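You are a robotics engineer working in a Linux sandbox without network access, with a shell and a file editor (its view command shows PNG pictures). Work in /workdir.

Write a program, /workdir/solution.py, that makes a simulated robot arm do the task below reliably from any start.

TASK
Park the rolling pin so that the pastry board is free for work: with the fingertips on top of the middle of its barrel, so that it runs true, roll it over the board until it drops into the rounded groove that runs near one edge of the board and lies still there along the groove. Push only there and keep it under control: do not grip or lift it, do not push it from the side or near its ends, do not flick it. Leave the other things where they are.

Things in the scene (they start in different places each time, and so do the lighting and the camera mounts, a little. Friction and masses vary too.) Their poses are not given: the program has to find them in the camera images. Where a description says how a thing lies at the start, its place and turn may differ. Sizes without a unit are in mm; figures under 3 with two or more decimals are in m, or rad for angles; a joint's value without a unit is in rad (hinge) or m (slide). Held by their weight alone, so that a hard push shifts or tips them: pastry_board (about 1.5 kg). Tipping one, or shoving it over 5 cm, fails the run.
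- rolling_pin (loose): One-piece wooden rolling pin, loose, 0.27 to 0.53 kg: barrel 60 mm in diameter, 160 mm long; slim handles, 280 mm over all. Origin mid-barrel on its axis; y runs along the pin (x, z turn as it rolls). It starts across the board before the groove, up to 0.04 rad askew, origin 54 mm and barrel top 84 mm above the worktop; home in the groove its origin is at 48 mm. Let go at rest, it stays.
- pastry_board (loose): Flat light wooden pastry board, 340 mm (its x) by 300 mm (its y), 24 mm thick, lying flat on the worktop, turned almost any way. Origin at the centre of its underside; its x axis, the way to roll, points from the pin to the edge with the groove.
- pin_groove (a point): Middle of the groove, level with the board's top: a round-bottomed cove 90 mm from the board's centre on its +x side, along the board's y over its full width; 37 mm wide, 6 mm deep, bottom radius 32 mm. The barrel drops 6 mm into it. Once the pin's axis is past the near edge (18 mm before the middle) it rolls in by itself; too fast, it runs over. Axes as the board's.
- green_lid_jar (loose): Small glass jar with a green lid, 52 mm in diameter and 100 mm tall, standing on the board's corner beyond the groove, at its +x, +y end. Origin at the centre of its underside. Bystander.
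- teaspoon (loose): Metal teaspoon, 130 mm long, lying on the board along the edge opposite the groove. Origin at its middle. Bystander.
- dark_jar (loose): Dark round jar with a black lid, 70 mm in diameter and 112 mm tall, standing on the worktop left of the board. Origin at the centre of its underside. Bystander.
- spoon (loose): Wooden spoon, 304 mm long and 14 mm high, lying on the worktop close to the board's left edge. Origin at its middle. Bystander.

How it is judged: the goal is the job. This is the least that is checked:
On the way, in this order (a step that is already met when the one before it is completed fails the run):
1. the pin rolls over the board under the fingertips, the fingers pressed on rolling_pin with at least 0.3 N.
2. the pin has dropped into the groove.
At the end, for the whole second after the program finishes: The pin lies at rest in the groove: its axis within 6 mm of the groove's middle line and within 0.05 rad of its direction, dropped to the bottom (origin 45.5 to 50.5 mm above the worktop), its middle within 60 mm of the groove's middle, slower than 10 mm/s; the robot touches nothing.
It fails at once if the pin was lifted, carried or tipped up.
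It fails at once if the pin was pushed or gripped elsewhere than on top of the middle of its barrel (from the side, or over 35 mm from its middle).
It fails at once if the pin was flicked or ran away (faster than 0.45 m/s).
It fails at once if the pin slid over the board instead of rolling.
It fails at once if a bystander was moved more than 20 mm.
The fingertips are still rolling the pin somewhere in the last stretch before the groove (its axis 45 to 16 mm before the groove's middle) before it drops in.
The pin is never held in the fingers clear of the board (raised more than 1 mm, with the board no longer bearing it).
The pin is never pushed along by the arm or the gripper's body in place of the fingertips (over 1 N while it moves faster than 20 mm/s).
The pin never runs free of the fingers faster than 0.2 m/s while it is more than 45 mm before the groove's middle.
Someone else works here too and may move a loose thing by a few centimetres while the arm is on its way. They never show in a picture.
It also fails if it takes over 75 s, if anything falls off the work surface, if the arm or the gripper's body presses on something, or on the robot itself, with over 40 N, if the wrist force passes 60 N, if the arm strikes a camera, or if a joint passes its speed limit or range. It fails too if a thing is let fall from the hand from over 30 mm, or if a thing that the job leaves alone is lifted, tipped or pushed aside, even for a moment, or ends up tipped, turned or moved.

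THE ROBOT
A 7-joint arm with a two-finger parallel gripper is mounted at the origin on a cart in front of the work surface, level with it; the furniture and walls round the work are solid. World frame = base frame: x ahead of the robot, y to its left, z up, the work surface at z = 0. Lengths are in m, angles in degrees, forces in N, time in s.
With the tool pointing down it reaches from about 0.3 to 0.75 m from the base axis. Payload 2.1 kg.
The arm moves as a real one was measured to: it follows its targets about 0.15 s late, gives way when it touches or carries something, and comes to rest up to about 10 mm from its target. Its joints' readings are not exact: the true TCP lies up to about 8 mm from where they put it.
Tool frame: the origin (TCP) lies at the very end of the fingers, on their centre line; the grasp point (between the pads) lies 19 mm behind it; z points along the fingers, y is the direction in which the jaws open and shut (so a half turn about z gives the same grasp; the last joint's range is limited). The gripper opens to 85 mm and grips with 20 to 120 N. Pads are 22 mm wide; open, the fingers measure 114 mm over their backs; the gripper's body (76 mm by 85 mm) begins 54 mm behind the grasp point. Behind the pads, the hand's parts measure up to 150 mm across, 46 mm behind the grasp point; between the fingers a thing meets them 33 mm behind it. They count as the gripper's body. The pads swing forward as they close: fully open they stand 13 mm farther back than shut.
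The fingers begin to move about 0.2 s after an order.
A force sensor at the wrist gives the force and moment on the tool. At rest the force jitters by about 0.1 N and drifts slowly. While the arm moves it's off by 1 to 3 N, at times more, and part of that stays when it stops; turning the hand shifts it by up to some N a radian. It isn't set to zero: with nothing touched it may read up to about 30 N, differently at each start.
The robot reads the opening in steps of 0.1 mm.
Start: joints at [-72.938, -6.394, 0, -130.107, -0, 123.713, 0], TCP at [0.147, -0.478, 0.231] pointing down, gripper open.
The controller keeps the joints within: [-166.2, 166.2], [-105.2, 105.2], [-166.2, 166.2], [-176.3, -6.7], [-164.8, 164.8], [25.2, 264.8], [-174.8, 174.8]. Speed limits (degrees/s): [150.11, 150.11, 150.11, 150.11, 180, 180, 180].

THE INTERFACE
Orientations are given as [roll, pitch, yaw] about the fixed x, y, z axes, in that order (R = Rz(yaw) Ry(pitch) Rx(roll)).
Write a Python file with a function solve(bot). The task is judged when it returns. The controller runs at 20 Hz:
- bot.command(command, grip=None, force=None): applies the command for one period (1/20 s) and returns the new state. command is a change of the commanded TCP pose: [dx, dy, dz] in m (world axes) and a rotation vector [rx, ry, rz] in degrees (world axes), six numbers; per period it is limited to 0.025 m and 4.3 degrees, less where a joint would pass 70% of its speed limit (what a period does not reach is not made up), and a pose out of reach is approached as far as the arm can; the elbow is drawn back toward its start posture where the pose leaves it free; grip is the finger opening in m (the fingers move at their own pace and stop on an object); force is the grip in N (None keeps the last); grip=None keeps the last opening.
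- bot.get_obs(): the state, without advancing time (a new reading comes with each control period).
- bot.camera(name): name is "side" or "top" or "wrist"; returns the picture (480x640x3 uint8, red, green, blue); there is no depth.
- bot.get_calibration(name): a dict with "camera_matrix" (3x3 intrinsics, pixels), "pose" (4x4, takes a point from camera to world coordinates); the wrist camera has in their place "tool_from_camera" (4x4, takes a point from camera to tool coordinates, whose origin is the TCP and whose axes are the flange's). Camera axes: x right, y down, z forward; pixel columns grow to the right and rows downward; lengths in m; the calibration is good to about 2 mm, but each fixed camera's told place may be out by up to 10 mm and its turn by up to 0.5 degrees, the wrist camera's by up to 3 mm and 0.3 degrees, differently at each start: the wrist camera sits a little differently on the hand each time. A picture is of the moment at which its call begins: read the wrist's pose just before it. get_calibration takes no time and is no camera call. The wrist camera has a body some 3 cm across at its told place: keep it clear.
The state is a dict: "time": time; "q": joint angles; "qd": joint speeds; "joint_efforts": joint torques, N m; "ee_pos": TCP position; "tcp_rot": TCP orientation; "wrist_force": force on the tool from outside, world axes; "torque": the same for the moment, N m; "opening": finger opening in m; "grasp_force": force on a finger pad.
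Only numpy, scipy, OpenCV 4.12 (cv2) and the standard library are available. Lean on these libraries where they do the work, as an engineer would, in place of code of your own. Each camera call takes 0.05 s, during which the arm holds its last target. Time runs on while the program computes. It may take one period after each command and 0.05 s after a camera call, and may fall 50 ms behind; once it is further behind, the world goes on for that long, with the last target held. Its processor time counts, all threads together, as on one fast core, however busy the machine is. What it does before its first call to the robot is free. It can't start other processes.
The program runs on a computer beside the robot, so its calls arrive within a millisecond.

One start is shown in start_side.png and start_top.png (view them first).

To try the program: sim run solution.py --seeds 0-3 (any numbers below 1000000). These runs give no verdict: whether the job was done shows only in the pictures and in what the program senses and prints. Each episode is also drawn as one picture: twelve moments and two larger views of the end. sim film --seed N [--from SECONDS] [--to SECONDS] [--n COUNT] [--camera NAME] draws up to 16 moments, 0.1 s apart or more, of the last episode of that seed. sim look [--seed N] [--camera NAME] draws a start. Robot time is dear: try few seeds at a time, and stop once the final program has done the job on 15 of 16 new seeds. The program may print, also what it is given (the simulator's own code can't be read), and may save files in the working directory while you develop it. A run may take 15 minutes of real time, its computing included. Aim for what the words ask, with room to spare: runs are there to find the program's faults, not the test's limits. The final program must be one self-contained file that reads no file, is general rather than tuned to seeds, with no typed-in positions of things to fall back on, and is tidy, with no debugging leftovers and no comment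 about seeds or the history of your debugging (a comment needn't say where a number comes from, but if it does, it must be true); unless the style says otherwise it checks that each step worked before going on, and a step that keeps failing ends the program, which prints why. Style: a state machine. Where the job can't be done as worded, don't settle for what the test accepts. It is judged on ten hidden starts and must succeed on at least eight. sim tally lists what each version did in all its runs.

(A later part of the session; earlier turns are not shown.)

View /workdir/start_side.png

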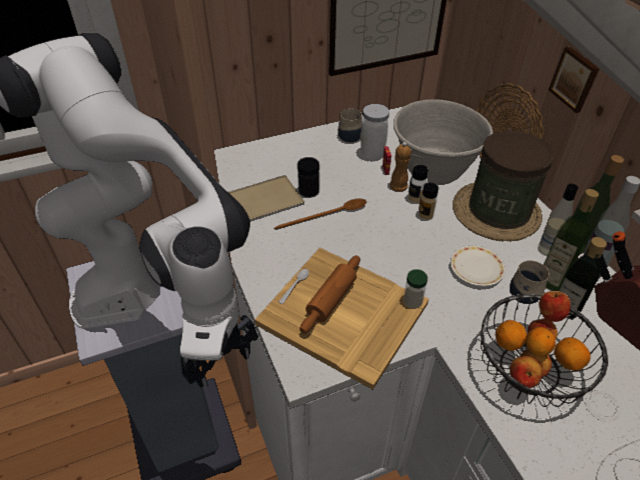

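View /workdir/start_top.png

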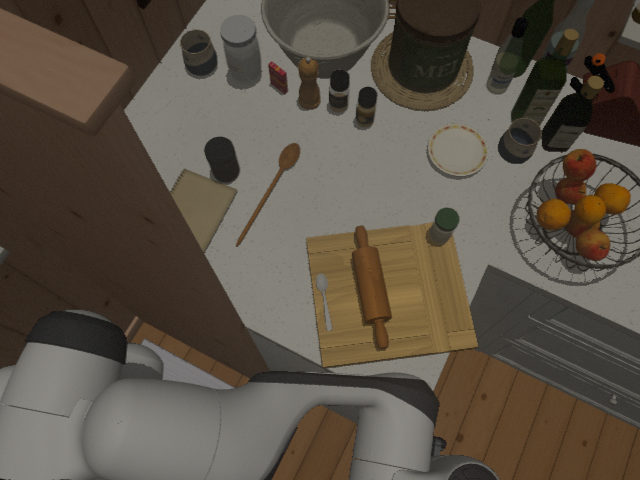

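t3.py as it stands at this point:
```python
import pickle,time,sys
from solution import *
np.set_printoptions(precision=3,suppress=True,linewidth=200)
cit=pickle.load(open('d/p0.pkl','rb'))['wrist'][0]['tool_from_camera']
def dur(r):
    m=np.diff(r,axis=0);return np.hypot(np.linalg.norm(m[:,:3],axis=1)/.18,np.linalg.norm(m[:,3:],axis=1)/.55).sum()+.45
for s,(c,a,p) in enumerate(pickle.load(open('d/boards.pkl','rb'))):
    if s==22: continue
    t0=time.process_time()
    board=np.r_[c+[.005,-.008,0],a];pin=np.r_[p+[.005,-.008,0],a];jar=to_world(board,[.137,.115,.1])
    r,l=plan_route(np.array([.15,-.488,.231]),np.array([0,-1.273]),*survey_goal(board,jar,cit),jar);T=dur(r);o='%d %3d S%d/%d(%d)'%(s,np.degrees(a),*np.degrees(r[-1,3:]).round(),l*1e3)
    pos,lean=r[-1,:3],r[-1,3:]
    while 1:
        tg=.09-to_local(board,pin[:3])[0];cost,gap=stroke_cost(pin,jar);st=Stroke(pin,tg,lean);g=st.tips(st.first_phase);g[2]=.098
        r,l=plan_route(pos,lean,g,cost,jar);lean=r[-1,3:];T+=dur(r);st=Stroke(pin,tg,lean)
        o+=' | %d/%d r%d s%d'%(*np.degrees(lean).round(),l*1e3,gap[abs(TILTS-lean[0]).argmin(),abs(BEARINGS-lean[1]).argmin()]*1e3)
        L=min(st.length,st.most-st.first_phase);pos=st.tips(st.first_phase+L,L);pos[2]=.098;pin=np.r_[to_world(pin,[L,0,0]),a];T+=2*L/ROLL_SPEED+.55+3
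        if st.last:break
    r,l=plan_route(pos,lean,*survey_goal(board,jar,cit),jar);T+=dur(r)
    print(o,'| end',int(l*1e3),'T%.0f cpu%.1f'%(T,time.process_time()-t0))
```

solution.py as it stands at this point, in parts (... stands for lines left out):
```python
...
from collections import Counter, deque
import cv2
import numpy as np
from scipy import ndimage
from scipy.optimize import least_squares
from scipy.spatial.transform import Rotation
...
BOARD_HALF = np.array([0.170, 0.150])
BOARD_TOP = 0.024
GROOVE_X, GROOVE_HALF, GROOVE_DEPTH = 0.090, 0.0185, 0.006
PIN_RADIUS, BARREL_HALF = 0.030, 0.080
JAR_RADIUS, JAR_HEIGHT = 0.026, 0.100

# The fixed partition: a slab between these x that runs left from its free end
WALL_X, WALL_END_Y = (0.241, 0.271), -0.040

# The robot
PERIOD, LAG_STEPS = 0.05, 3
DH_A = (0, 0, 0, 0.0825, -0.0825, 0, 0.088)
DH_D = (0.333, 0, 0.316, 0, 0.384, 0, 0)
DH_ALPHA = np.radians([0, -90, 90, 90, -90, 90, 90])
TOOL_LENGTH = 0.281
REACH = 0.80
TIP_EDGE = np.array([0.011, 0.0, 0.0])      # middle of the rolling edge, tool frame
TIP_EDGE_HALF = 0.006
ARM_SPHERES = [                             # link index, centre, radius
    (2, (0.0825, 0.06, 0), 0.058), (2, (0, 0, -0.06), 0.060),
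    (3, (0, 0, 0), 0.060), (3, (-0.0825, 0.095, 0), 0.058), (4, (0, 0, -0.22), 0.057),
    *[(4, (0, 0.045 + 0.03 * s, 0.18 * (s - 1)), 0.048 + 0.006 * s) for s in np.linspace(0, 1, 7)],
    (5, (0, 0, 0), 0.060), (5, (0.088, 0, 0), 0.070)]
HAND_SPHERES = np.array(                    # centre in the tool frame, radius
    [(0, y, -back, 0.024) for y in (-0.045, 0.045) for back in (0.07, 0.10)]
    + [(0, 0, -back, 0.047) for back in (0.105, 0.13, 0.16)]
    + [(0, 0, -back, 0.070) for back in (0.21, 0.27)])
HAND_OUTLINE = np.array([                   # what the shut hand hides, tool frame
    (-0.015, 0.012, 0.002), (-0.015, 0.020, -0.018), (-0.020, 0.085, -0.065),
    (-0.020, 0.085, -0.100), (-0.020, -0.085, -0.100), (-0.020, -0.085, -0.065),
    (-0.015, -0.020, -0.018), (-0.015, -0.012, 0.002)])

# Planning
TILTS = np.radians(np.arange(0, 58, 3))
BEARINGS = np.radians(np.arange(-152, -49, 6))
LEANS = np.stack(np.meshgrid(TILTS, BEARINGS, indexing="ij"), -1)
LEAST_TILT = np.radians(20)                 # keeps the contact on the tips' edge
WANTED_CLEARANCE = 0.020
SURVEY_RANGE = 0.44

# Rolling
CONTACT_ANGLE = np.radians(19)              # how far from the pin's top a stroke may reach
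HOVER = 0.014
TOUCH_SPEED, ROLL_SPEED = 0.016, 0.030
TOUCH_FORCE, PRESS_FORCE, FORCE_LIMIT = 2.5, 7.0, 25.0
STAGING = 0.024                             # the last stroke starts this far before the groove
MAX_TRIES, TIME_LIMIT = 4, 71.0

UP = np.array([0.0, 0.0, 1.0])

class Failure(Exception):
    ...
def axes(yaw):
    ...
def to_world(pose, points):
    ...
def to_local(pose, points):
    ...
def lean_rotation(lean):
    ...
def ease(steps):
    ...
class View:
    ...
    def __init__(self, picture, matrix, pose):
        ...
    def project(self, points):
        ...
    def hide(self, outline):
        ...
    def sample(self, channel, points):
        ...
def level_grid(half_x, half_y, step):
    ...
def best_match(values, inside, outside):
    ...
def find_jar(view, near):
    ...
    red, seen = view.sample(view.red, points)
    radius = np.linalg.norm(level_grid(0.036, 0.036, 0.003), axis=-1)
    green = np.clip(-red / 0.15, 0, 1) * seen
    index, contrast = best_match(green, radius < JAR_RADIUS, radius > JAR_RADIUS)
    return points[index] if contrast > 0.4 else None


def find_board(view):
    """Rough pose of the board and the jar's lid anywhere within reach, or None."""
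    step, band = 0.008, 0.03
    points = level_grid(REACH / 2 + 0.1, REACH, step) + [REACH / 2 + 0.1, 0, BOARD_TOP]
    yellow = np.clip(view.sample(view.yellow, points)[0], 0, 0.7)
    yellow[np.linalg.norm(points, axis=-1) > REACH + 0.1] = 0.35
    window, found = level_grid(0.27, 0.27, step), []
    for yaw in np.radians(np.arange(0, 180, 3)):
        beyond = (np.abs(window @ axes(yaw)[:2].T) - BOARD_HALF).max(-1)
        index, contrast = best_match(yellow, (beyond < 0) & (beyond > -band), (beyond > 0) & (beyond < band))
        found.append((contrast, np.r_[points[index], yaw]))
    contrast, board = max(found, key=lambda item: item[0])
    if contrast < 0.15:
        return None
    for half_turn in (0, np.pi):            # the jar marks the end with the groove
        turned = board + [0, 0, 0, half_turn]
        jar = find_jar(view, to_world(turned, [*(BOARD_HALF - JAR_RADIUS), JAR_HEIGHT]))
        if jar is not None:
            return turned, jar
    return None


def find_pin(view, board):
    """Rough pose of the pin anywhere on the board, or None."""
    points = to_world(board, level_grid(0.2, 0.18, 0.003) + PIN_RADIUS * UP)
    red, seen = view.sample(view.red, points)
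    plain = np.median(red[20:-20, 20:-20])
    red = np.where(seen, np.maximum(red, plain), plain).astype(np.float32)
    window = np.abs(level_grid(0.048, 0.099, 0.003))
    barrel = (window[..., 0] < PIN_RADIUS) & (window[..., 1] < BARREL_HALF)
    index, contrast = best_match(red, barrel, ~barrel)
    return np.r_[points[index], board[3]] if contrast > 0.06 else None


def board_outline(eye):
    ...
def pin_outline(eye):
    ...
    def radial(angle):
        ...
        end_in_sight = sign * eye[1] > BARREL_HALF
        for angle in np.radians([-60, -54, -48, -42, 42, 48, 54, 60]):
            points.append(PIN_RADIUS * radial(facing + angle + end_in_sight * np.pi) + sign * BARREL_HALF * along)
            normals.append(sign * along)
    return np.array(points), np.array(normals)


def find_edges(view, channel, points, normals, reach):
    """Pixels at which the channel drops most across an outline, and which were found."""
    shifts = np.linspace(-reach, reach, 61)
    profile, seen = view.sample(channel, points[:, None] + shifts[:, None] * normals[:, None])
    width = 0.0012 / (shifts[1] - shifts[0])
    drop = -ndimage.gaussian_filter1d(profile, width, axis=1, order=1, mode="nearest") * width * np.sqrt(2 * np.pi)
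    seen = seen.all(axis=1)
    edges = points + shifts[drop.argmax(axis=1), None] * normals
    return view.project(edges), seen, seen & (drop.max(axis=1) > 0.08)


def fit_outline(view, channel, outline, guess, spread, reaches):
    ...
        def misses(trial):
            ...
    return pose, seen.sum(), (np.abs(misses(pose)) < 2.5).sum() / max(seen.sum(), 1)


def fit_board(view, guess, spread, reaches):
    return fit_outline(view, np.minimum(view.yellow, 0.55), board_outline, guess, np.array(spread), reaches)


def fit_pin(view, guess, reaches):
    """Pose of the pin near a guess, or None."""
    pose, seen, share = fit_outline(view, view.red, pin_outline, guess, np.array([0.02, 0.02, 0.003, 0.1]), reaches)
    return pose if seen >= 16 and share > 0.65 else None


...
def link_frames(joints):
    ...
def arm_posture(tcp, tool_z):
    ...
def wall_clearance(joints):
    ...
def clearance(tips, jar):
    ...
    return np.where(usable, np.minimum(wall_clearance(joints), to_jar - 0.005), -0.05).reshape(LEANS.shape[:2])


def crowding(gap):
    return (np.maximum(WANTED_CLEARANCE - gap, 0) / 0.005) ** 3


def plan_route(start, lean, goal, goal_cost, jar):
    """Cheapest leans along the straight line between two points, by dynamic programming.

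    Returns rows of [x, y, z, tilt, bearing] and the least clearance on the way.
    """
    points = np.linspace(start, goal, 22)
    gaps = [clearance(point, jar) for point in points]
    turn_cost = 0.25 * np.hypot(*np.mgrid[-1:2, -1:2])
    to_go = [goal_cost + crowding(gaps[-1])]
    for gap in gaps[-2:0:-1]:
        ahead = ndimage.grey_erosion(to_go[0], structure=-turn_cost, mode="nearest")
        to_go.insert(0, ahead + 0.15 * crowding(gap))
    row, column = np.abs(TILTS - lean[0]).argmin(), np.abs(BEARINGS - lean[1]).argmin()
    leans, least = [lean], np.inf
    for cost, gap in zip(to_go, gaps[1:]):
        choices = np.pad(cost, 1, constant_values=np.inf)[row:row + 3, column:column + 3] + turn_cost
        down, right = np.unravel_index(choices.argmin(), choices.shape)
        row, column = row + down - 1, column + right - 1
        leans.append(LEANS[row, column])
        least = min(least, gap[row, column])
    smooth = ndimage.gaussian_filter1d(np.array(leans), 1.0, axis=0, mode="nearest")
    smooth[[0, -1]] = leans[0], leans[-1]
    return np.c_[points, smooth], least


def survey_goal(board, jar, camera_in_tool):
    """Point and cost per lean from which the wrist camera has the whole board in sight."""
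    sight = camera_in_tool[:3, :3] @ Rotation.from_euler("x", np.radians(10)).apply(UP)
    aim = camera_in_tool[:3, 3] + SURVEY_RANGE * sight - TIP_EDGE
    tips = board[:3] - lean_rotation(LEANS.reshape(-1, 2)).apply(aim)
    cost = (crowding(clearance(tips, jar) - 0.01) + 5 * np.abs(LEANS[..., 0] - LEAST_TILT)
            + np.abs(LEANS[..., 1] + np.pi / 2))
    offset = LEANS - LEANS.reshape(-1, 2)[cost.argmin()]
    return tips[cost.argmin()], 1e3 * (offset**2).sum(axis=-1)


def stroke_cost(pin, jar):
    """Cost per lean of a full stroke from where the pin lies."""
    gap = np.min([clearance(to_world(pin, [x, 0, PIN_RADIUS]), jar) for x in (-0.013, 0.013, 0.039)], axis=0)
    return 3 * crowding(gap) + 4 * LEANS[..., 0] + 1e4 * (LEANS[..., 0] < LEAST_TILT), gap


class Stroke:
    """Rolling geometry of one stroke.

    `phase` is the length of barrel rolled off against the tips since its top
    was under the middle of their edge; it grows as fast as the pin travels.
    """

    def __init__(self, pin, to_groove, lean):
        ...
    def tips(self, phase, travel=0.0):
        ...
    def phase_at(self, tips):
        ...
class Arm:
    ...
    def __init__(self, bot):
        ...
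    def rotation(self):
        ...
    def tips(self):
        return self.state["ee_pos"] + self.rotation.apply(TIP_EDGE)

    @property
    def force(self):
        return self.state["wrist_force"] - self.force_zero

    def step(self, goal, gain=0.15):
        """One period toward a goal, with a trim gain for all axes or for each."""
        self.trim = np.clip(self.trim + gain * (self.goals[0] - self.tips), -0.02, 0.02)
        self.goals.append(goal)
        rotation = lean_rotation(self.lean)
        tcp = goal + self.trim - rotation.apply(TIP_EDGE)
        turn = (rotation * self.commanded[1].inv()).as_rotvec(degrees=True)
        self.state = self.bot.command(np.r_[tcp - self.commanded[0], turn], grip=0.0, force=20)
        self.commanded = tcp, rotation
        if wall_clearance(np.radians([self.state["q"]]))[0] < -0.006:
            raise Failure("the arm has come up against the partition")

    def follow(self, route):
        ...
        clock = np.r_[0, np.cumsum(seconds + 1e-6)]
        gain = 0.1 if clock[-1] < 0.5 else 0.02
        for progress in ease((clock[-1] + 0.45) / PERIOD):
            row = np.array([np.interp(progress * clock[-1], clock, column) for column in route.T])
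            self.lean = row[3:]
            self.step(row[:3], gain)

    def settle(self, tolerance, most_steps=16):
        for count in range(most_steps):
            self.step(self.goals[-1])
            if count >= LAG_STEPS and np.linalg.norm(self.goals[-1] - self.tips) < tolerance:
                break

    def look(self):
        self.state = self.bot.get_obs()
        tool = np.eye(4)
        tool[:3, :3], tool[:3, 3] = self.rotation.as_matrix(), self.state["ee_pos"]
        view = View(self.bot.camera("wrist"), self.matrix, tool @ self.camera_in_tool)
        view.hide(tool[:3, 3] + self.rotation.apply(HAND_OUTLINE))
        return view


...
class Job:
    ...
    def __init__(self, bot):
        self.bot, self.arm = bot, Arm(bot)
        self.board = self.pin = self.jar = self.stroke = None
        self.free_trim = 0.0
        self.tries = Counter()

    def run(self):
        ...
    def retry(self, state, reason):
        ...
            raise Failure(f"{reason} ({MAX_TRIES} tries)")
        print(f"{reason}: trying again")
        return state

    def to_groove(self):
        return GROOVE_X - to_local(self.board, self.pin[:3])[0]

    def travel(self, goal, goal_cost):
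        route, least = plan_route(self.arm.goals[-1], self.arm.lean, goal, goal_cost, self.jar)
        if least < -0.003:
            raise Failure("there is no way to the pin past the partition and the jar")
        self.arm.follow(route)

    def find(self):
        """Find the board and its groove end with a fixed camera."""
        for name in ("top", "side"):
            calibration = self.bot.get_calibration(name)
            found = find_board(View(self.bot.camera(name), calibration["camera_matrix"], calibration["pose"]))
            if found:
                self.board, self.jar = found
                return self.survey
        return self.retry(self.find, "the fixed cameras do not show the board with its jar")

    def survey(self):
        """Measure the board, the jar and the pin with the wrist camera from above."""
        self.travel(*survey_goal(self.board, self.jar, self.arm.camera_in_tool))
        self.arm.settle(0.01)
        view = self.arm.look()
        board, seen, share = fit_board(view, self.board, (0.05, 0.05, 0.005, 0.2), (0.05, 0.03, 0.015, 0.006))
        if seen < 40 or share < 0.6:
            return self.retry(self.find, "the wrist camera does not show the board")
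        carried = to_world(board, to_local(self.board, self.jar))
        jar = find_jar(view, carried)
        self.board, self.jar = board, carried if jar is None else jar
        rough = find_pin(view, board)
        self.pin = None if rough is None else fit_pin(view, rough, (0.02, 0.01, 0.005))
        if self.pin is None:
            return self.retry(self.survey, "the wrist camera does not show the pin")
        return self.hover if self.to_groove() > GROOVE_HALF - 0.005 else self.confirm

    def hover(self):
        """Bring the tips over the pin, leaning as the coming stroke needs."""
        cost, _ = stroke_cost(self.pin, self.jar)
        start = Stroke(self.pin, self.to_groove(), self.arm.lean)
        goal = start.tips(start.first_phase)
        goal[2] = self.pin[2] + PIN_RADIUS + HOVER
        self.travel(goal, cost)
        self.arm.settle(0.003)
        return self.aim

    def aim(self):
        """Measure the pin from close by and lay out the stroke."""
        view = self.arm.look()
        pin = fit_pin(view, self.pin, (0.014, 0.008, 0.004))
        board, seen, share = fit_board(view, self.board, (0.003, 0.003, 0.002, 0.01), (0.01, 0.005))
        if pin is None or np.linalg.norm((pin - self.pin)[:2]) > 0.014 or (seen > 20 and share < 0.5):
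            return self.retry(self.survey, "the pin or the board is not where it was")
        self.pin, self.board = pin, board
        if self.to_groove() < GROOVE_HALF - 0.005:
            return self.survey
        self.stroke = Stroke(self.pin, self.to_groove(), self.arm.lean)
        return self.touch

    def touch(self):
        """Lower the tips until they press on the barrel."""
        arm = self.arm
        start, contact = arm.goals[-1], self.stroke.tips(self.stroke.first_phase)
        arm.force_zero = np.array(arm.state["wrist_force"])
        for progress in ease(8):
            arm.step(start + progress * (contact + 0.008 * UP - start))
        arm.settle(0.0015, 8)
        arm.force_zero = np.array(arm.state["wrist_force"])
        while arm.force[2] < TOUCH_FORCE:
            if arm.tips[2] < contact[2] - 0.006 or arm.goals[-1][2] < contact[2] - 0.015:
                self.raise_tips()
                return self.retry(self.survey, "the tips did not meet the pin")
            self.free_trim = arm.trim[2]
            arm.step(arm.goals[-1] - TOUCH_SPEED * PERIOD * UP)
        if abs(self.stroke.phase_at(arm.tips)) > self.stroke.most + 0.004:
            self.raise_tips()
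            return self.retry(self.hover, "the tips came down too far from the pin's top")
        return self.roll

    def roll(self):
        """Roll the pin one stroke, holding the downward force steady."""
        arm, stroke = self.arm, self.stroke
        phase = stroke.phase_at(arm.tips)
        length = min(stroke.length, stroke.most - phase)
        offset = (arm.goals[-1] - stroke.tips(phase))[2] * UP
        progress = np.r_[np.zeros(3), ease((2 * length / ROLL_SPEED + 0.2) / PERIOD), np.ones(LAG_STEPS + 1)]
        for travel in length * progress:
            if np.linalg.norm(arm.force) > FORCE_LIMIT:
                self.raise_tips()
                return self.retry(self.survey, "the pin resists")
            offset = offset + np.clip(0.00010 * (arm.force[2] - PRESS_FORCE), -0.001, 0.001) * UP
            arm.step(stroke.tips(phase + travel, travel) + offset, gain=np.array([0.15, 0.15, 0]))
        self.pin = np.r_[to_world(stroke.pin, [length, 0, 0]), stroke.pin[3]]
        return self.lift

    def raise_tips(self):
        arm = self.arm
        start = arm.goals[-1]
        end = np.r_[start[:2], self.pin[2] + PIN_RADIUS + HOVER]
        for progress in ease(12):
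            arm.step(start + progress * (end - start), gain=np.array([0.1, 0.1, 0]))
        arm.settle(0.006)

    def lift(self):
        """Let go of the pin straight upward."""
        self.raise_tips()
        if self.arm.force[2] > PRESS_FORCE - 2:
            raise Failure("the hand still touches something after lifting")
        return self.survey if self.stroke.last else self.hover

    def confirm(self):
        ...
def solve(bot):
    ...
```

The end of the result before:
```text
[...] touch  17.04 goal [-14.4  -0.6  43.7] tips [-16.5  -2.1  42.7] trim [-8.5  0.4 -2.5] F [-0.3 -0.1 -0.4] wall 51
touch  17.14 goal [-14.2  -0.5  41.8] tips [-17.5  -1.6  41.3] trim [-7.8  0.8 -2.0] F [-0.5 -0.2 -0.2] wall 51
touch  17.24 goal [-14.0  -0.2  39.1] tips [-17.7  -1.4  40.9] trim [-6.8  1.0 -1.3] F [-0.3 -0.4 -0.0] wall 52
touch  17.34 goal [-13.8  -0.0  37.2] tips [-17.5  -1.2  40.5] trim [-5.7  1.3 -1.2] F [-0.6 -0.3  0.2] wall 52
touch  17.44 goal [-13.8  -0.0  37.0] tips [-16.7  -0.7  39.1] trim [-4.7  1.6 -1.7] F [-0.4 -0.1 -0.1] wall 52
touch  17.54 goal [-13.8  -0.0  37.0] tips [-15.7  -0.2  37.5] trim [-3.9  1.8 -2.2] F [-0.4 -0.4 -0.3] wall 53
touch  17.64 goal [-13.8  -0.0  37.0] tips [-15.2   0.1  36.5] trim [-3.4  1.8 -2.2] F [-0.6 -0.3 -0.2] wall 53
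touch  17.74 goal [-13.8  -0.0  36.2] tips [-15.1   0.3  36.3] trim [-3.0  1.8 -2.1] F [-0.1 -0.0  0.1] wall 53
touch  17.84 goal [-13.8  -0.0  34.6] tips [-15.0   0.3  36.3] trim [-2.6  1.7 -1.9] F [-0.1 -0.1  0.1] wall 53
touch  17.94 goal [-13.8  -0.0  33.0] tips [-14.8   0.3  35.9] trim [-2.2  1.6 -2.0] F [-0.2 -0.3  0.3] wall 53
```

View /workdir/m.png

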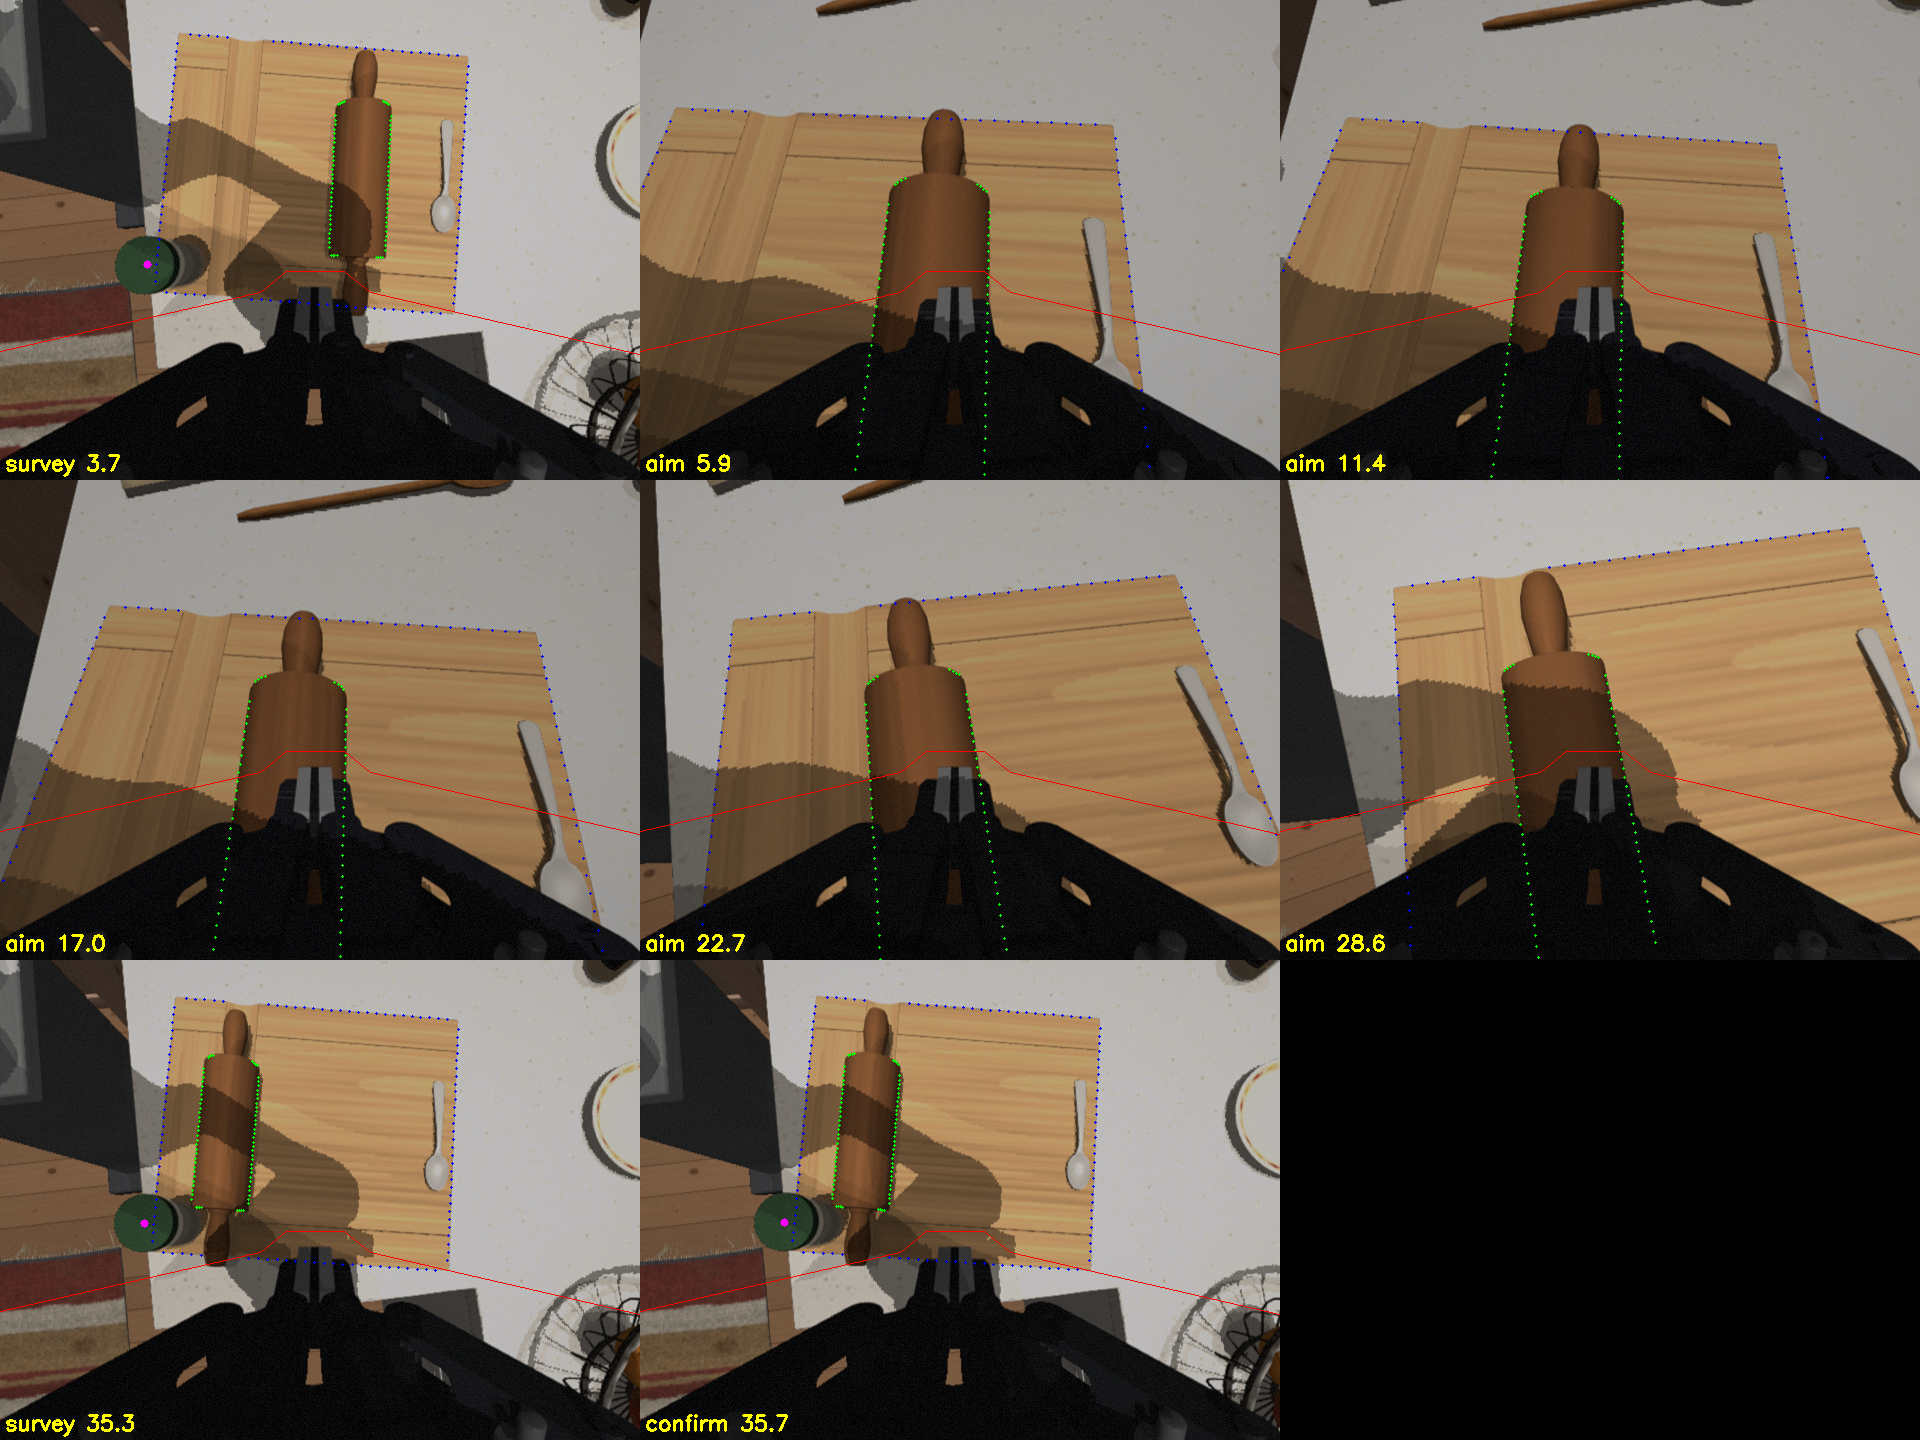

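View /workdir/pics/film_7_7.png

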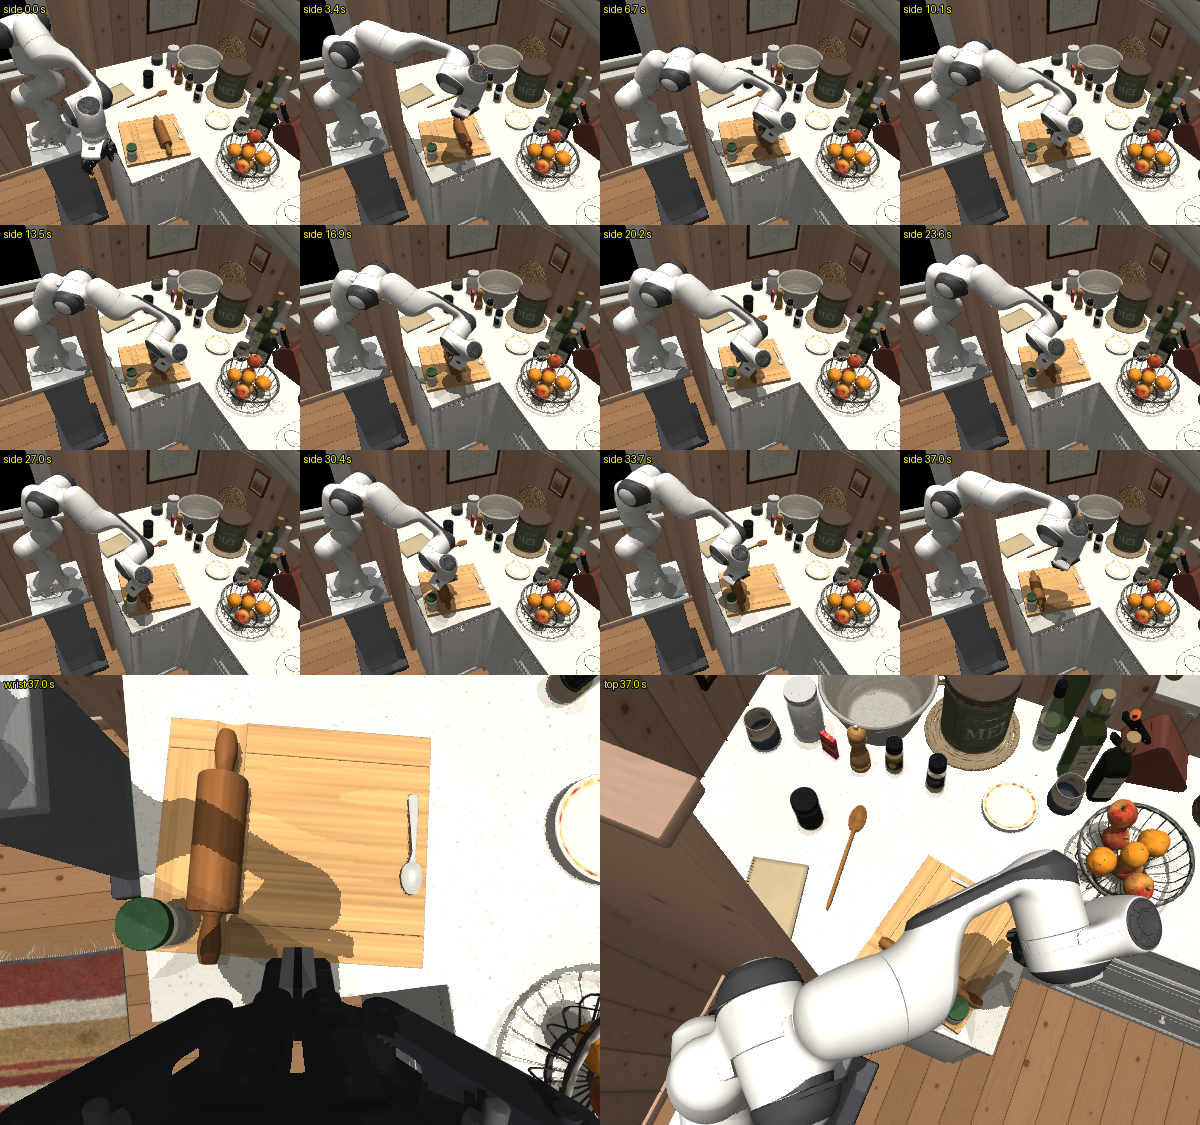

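```bash
cd /workdir; python - <<'E'
s=open('solution.py').read()
def rep(a,b):
    global s
    assert s.count(a)==1,a
    s=s.replace(a,b)
def between(a,b,new):
    global s
    i=s.index(a);j=s.index(b,i);s=s[:i]+new+s[j:]
between("def find_board(view):","def find_pin(",'''def match_board(view, points, yaws):
    """Rough pose of the board among a grid of places and some yaws, or None."""
    band = 0.03
    yellow, seen = view.sample(view.yellow, points)
    seen &= np.linalg.norm(points, axis=-1) < REACH + 0.1
    yellow = np.where(seen, np.clip(yellow, 0, 0.7), np.float32(0.35))
    window, found = level_grid(0.27, 0.27, BOARD_GRID), []
    for yaw in yaws:
        beyond = (np.abs(window @ axes(yaw)[:2].T) - BOARD_HALF).max(-1)
        index, contrast = best_match(yellow, (beyond < 0) & (beyond > -band), (beyond > 0) & (beyond < band))
        found.append((contrast, np.r_[points[index], yaw]))
    contrast, board = max(found, key=lambda item: item[0])
    return board if contrast > 0.15 else None


def find_board(view):
    """Rough pose of the board and the jar's lid anywhere within reach, or None."""
    points = level_grid(REACH / 2 + 0.1, REACH, BOARD_GRID) + [REACH / 2 + 0.1, 0, BOARD_TOP]
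    board = match_board(view, points, np.radians(np.arange(0, 180, 3)))
    if board is None:
        return None
    for half_turn in (0, np.pi):            # the jar marks the end with the groove
        turned = board + [0, 0, 0, half_turn]
        jar = find_jar(view, to_world(turned, [*(BOARD_HALF - JAR_RADIUS), JAR_HEIGHT]))
        if jar is not None:
            return turned, jar
    return None


''')
rep("# Planning\n","# Vision\nBOARD_GRID = 0.008\nSURVEY_RANGE = 0.46\n\n# Planning\n")
rep("WANTED_CLEARANCE = 0.020\nSURVEY_RANGE = 0.44\n","WANTED_CLEARANCE = 0.018\nROUTE_STEPS = 21\nTURN_COST = 0.15 * np.hypot(*np.mgrid[-1:2, -1:2])\n")
rep("def find_edges(",'''def tips_outline(_eye):
    """Points and outward normals of the shut pads' end on the camera's side, tool frame."""
    x, y = -TIP_EDGE[0], TIP_EDGE_HALF
    end = [((x, across, 0), (-1, 0, 0)) for across in np.linspace(-0.7, 0.7, 8) * y]
    sides = [((x, sign * y, -back), (0, sign, 0)) for sign in (-1, 1) for back in np.linspace(0.003, 0.006, 4)]
    points, normals = zip(*end, *sides)
    return np.array(points), np.array(normals, float)


def find_edges(''')
rep("TIP_EDGE_HALF = 0.006","TIP_EDGE_HALF = 0.0065")
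between("def plan_route(","def survey_goal(",'''def step_back(cost, gap):
    """Cost per lean one step earlier on a route, at a point with the given clearances."""
    return ndimage.grey_erosion(cost, structure=-TURN_COST, mode="nearest") + 0.15 * crowding(gap)


def plan_route(start, lean, goal, goal_cost, jar):
    """Cheapest leans along the straight line between two points, by dynamic programming.

    Returns rows of [x, y, z, tilt, bearing] and the least clearance on the way.
    """
    points = np.linspace(start, goal, ROUTE_STEPS + 1)
    gaps = [clearance(point, jar) for point in points[1:]]
    to_go = [goal_cost + crowding(gaps[-1])]
    for gap in gaps[-2::-1]:
        to_go.insert(0, step_back(to_go[0], gap))
    row, column = np.abs(TILTS - lean[0]).argmin(), np.abs(BEARINGS - lean[1]).argmin()
    leans, least = [lean], np.inf
    for cost, gap in zip(to_go, gaps):
        choices = np.pad(cost, 1, constant_values=np.inf)[row:row + 3, column:column + 3] + TURN_COST
        down, right = np.unravel_index(choices.argmin(), choices.shape)
        row, column = row + down - 1, column + right - 1
        leans.append(LEANS[row, column])
        least = min(least, gap[row, column])
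    smooth = ndimage.gaussian_filter1d(np.array(leans), 1.0, axis=0, mode="nearest")
    smooth[[0, -1]] = leans[0], leans[-1]
    return np.c_[points, smooth], least


''')
between("def stroke_cost(","class Stroke:",'''def stroke_cost(pin, to_groove, jar):
    """Cost per lean of the coming stroke, the best leans for the later ones included."""
    count = max(round(to_groove / 0.026), 1)
    half = to_groove / count / 2
    gaps = [clearance(to_world(pin, [k * half, 0, PIN_RADIUS]), jar) for k in range(-1, 2 * count + 2)]
    tilt = LEANS[..., 0]
    cost = np.zeros_like(tilt)
    for k in reversed(range(count)):
        for _ in range(ROUTE_STEPS):
            cost = step_back(cost, gaps[2 * k + 3])
        cost += 3 * crowding(np.min(gaps[2 * k:2 * k + 5], axis=0)) + 5 * tilt**2 + 1e5 * (tilt < LEAST_TILT)
    return cost


''')
rep("cost, _ = stroke_cost(self.pin, self.jar)\n        start = Stroke(self.pin, self.to_groove(), self.arm.lean)\n        goal = start.tips(start.first_phase)\n        goal[2] = self.pin[2] + PIN_RADIUS + HOVER\n        self.travel(goal, cost)\n        self.arm.settle(0.003)",
"likely = Stroke(self.pin, self.to_groove(), self.arm.lean)\n        goal = np.r_[likely.tips(likely.first_phase)[:2], self.hover_height()]\n        self.travel(goal, stroke_cost(self.pin, self.to_groove(), self.jar))\n        self.arm.settle(0.005)")
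rep("    def travel(self, goal","    def hover_height(self):\n        return self.board[2] + 2 * PIN_RADIUS + HOVER\n\n    def travel(self, goal")
rep("end = np.r_[start[:2], self.pin[2] + PIN_RADIUS + HOVER]","end = np.r_[start[:2], self.hover_height()]")
rep("HOVER = 0.014","HOVER = 0.016")
rep("ROLL_SPEED = 0.016, 0.030","ROLL_SPEED = 0.016, 0.033")
rep("        self.free_trim = 0.0\n","        self.calibrated = False\n")
rep("            self.free_trim = arm.trim[2]\n","")
rep('''        board, seen, share = fit_board(view, self.board, (0.05, 0.05, 0.005, 0.2), (0.05, 0.03, 0.015, 0.006))
        if seen < 40 or share < 0.6:
''','''        board = locate_board(view, self.board)
        if board is None:
''')
rep("def fit_pin(",'''def locate_board(view, last):
    """Pose of the board within several cm of where it last was, or None."""
    rough = match_board(view, last[:3] + level_grid(0.34, 0.34, BOARD_GRID), last[3] + np.radians(np.arange(-24, 25, 3)))
    if rough is None:
        return None
    board, seen, share = fit_board(view, rough, (0.02, 0.02, 0.005, 0.1), (0.018, 0.01, 0.006))
    return board if seen >= 40 and share > 0.6 else None


def fit_pin(''')
rep("    def look(self):",'''    def calibrate(self):
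        """Correct the camera's told place by where it shows the tips against wood."""
        view = View(self.bot.camera("wrist"), self.matrix, self.camera_in_tool)
        shift, _, share = fit_outline(view, -np.minimum(view.yellow, 0.5), tips_outline, np.zeros(4),
                                      np.array([0.01, 0.01, 1e-5, 1e-5]), (0.006, 0.004, 0.003))
        trusted = share > 0.8 and np.linalg.norm(shift[:2]) < 0.007
        if trusted:
            self.camera_in_tool[:2, 3] -= shift[:2]
        return trusted

    def look(self):''')
rep('''        view = self.arm.look()
        pin = fit_pin(view, self.pin, (0.014''','''        self.calibrated = self.calibrated or self.arm.calibrate()
        view = self.arm.look()
        pin = fit_pin(view, self.pin, (0.014''')
rep("        return self.touch\n","        return self.close_in\n")
between("    def touch(self):","        while arm.force[2]",'''    def close_in(self):
        """Bring the tips just above the stroke's start and see that the pin is still there."""
        arm = self.arm
        arm.glide(self.stroke.tips(self.stroke.first_phase) + 0.008 * UP, 8)
        arm.settle(0.0015, 8)
        pin = fit_pin(arm.look(), self.pin, (0.008, 0.004))
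        if pin is None or np.linalg.norm((pin - self.pin)[:2]) > 0.003:
            self.raise_tips()
            return self.retry(self.aim, "the pin has moved under the hand")
        return self.touch

    def touch(self):
        """Lower the tips until they press on the barrel."""
        arm, contact = self.arm, self.stroke.tips(self.stroke.first_phase)
        arm.force_zero = np.array(arm.state["wrist_force"])
''')
between("    def raise_tips(self):","    def lift(self):","")
rep("    def find(self):",'''    def raise_tips(self):
        self.arm.glide(np.r_[self.arm.goals[-1][:2], self.hover_height()], 12, gain=np.array([0.1, 0.1, 0]))
        self.arm.settle(0.007)

    def find(self):''')
rep("    def settle(self",'''    def glide(self, goal, steps, gain=TRIM_GAIN):
        start = self.goals[-1]
        for progress in ease(steps):
            self.step(start + progress * (goal - start), gain)

    def settle(self''')
rep("def step(self, goal, gain=0.15)","def step(self, goal, gain=TRIM_GAIN)")
rep("gain=np.array([0.15, 0.15, 0])","TRIM_GAIN * (1 - UP)")
rep("12, gain=np.array([0.1, 0.1, 0]))","12, TRIM_GAIN * (1 - UP))")
rep("PERIOD, LAG_STEPS = 0.05, 3","PERIOD, LAG_STEPS, TRIM_GAIN = 0.05, 3, 0.15")
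open('solution.py','w').write(s)
t=open('t3.py').read()
t=t.replace("cost,gap=stroke_cost(pin,jar)","cost=stroke_cost(pin,tg,jar)").replace("st=Stroke(pin,tg,lean)\n","st=Stroke(pin,tg,lean);gap=np.min([clearance(st.tips(st.first_phase+x,x),jar) for x in np.linspace(0,st.length,4)],0)\n")
open('t3.py','w').write(t)
h=open('harness.py').read().replace("aim touch","aim close_in touch");open('harness.py','w').write(h)
E
OMP_NUM_THREADS=1 python t3.py
python - <<'E'
import pickle
from solution import *
L=pickle.load(open('d/run_31638972.pkl','rb'))
for P in L['pics'][1:]:
    v=View(P['im'],P['cal']['camera_matrix'],P['cit'])
    print(P['state'],fit_outline(v,-np.minimum(v.yellow,.5),tips_outline,np.zeros(4),np.array([.01,.01,1e-5,1e-5]),(.006,.004,.003)))
print(P['cit'],v.project(np.array([[-.011,-.0065,0],[-.011,.0065,0]])))
E
```

```text
0 108 S21/-92(22) | 45/-140 r18 s15 | 27/-146 r25 s16 | 24/-128 r18 s8 | end 18 T27 cpu0.7
1  24 S21/-104(30) | 21/-146 r35 s21 | 27/-152 r27 s17 | 48/-80 r14 s17 | 48/-62 r16 s16 | 48/-62 r14 s16 | 51/-74 r20 s21 | end 18 T45 cpu1.1
2 129 S21/-98(27) | 42/-128 r18 s16 | 21/-152 r24 s16 | 21/-140 r23 s22 | 21/-134 r24 s19 | end 23 T32 cpu0.9
3 276 S21/-104(27) | 39/-140 r18 s14 | 39/-152 r14 s16 | 51/-92 r14 s20 | 48/-92 r20 s23 | 42/-86 r17 s19 | 39/-86 r19 s22 | 36/-86 r22 s17 | end 18 T49 cpu1.4
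4 126 S21/-86(20) | 48/-86 r18 s26 | 51/-92 r25 s23 | 54/-98 r21 s19 | 39/-152 r14 s18 | 36/-140 r23 s14 | end 22 T38 cpu1.1
5 186 S18/-92(28) | 54/-86 r16 s19 | 54/-86 r17 s20 | 21/-128 r14 s18 | 21/-128 r20 s21 | 21/-128 r23 s23 | 21/-128 r28 s27 | end 28 T44 cpu1.6
6 261 S21/-110(34) | 57/-98 r14 s17 | 57/-104 r17 s20 | 54/-104 r18 s19 | 51/-104 r17 s19 | end 18 T28 cpu0.9
7 168 S21/-92(26) | 42/-110 r17 s18 | 42/-110 r17 s18 | 21/-134 r23 s16 | 21/-134 r40 s32 | 21/-134 r48 s27 | end 26 T38 cpu1.1
8 335 S21/-92(18) | 39/-86 r15 s17 | 36/-86 r15 s17 | 36/-98 r17 s19 | end 18 T24 cpu0.9
9 333 S21/-86(19) | 45/-80 r15 s19 | 42/-80 r15 s17 | 42/-80 r22 s24 | 39/-86 r19 s21 | end 18 T29 cpu0.9
10 147 S21/-92(21) | 42/-86 r18 s17 | 45/-86 r24 s15 | 51/-104 r18 s20 | 24/-146 r14 s16 | end 20 T34 cpu0.9
11 111 S21/-110(33) | 45/-92 r18 s23 | 48/-92 r21 s20 | 54/-98 r18 s22 | 42/-152 r14 s12 | 36/-134 r20 s7 | 30/-110 r14 s1 | end 13 T45 cpu1.3
12 156 S21/-104(32) | 48/-86 r18 s16 | 51/-86 r22 s17 | 30/-146 r14 s17 | 21/-128 r21 s18 | 21/-122 r19 s21 | end 23 T39 cpu1.0
13 180 S24/-86(21) | 42/-80 r18 s19 | 42/-74 r18 s16 | 45/-68 r24 s21 | 45/-68 r20 s19 | 48/-50 r23 s11 | 21/-140 r13 s18 | end 15 T47 cpu1.3
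14 357 S21/-98(29) | 24/-146 r19 s17 | 51/-86 r14 s19 | 51/-86 r19 s21 | 51/-86 r21 s23 | end 18 T33 cpu1.0
15 114 S21/-116(35) | 57/-86 r13 s17 | 57/-80 r20 s9 | 57/-74 r11 s0 | 54/-152 r-26 s-6 | 54/-146 r0 s-8 | end 15 T41 cpu1.2
16 207 S18/-110(29) | 54/-62 r10 s17 | 54/-62 r16 s17 | 39/-152 r7 s18 | 24/-140 r15 s18 | 24/-140 r18 s21 | end 29 T39 cpu1.0
17 213 S21/-92(22) | 42/-74 r16 s17 | 42/-74 r20 s21 | 39/-74 r17 s19 | 36/-74 r15 s17 | 36/-86 r21 s12 | end 18 T37 cpu1.1
18 126 S21/-110(35) | 51/-152 r15 s6 | 48/-140 r16 s7 | 45/-128 r14 s5 | end 16 T26 cpu0.7
19 119 S18/-92(32) | 39/-152 r21 s11 | 36/-140 r19 s15 | 36/-128 r22 s16 | 39/-122 r28 s18 | 39/-110 r19 s10 | end 18 T38 cpu1.1
20 258 S21/-92(28) | 21/-110 r30 s22 | 21/-110 r30 s19 | 21/-110 r26 s17 | 21/-110 r23 s17 | 21/-110 r22 s17 | 21/-110 r22 s17 | end 26 T39 cpu1.2
21 129 S24/-92(23) | 48/-110 r18 s17 | 51/-116 r21 s17 | 24/-134 r18 s16 | 24/-128 r22 s16 | end 20 T32 cpu1.0
23 135 S24/-92(23) | 48/-104 r18 s17 | 30/-152 r14 s14 | 21/-134 r24 s17 | 24/-128 r19 s19 | end 21 T32 cpu1.0
24 252 S21/-110(33) | 57/-98 r15 s17 | 57/-110 r15 s19 | 57/-116 r19 s20 | 54/-122 r16 s18 | 51/-122 r18 s16 | 48/-122 r18 s16 | end 18 T40 cpu1.3
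25 213 S21/-92(32) | 45/-80 r17 s19 | 42/-80 r15 s17 | 42/-92 r18 s20 | 21/-152 r19 s15 | 21/-152 r29 s21 | 21/-152 r35 s26 | 21/-152 r40 s31 | end 34 T50 cpu1.6
26 315 S21/-92(24) | 42/-80 r16 s20 | 39/-80 r18 s21 | 36/-80 r19 s21 | 33/-80 r20 s21 | end 18 T28 cpu0.9
27 198 S24/-86(20) | 45/-68 r15 s16 | 45/-68 r15 s10 | 24/-152 r10 s17 | 24/-152 r24 s12 | end 16 T32 cpu1.1
28 111 S18/-116(27) | 45/-92 r14 s20 | 48/-86 r19 s19 | 54/-86 r18 s22 | 57/-80 r21 s21 | 57/-74 r20 s17 | 57/-74 r16 s9 | 51/-152 r-16 s0 | 51/-146 r3 s-5 | end 14 T56 cpu1.5
29 180 S18/-104(26) | 57/-92 r10 s19 | 57/-92 r17 s18 | 57/-92 r15 s17 | 33/-140 r10 s19 | 21/-116 r17 s18 | 21/-116 r16 s18 | end 20 T45 cpu1.5
30 279 S18/-104(26) | 57/-98 r17 s21 | 51/-98 r14 s17 | 51/-104 r21 s19 | 45/-104 r17 s18 | end 15 T30 cpu1.2
31 243 S21/-92(25) | 42/-80 r18 s19 | 39/-80 r20 s22 | 33/-80 r14 s17 | 30/-80 r19 s21 | end 19 T30 cpu1.0
32 198 S21/-110(35) | 45/-80 r16 s18 | 45/-80 r18 s17 | 27/-152 r14 s17 | 21/-140 r25 s17 | 21/-140 r30 s15 | end 34 T37 cpu1.1
33 177 S21/-110(31) | 54/-92 r18 s19 | 54/-92 r17 s17 | 30/-146 r10 s16 | 21/-128 r17 s19 | 21/-128 r17 s19 | end 25 T38 cpu0.9
34 294 S21/-104(33) | 51/-152 r7 s2 | 57/-80 r-4 s13 | 57/-92 r18 s20 | 54/-92 r21 s20 | 48/-92 r16 s18 | end 17 T39 cpu1.2
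35 303 S21/-86(19) | 42/-86 r17 s20 | 39/-80 r20 s22 | 36/-80 r21 s23 | 33/-80 r21 s23 | end 18 T28 cpu0.7
36 222 S21/-98(26) | 24/-152 r23 s15 | 21/-152 r27 s18 | 21/-152 r30 s22 | 21/-152 r34 s25 | 21/-152 r37 s22 | end 26 T35 cpu0.7
37 312 S24/-92(22) | 54/-80 r15 s18 | 51/-80 r17 s19 | 48/-80 r19 s21 | 45/-80 r20 s22 | 42/-80 r22 s24 | 36/-80 r16 s17 | end 18 T40 cpu0.9
38 291 S21/-86(19) | 39/-74 r15 s19 | 36/-74 r17 s19 | 33/-74 r17 s19 | 33/-74 r24 s26 | end 18 T27 cpu0.6
39 192 S18/-98(29) | 51/-98 r16 s18 | 21/-152 r14 s18 | 21/-152 r18 s19 | 21/-152 r22 s22 | 21/-152 r27 s16 | end 29 T37 cpu1.2
survey (array([ 1.99687825e-03,  4.32682450e-04, -3.57182808e-08, -1.03200688e-10]), np.int64(16), np.float64(1.0))
aim (array([ 1.75526929e-03,  1.21885567e-04, -2.41868080e-08, -3.65262419e-10]), np.int64(16), np.float64(1.0))
aim (array([ 1.72874402e-03,  1.36970142e-04, -2.41508925e-08, -5.37002738e-10]), np.int64(16), np.float64(1.0))
aim (array([ 1.74751901e-03,  1.68051816e-04, -2.51456605e-08, -3.63377702e-10]), np.int64(16), np.float64(1.0))
aim (array([ 1.75103847e-03,  1.60018315e-04, -2.53116566e-08, -3.23921795e-10]), np.int64(16), np.float64(1.0))
aim (array([ 1.75667124e-03,  1.77572330e-04, -2.52193881e-08,  9.98905002e-12]), np.int64(16), np.float64(1.0))
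survey (array([ 1.99063825e-03,  4.89826354e-04, -3.29650706e-08, -4.07305012e-11]), np.int64(16), np.float64(1.0))
confirm (array([ 1.99232032e-03,  4.93631559e-04, -3.40583557e-08,  1.14620757e-10]), np.int64(16), np.float64(1.0))
[[-1.12570645e-03  9.55764633e-01  2.94130412e-01 -7.53074806e-02]
 [-9.99999363e-01 -1.05131237e-03 -4.11037228e-04 -2.43365128e-04]
 [-8.36319039e-05 -2.94130688e-01  9.55765207e-01 -1.41972509e-01]
 [ 0.00000000e+00  0.00000000e+00  0.00000000e+00  1.00000000e+00]] [[331.27745517 282.38484172]
 [299.92094721 282.35351886]]
```

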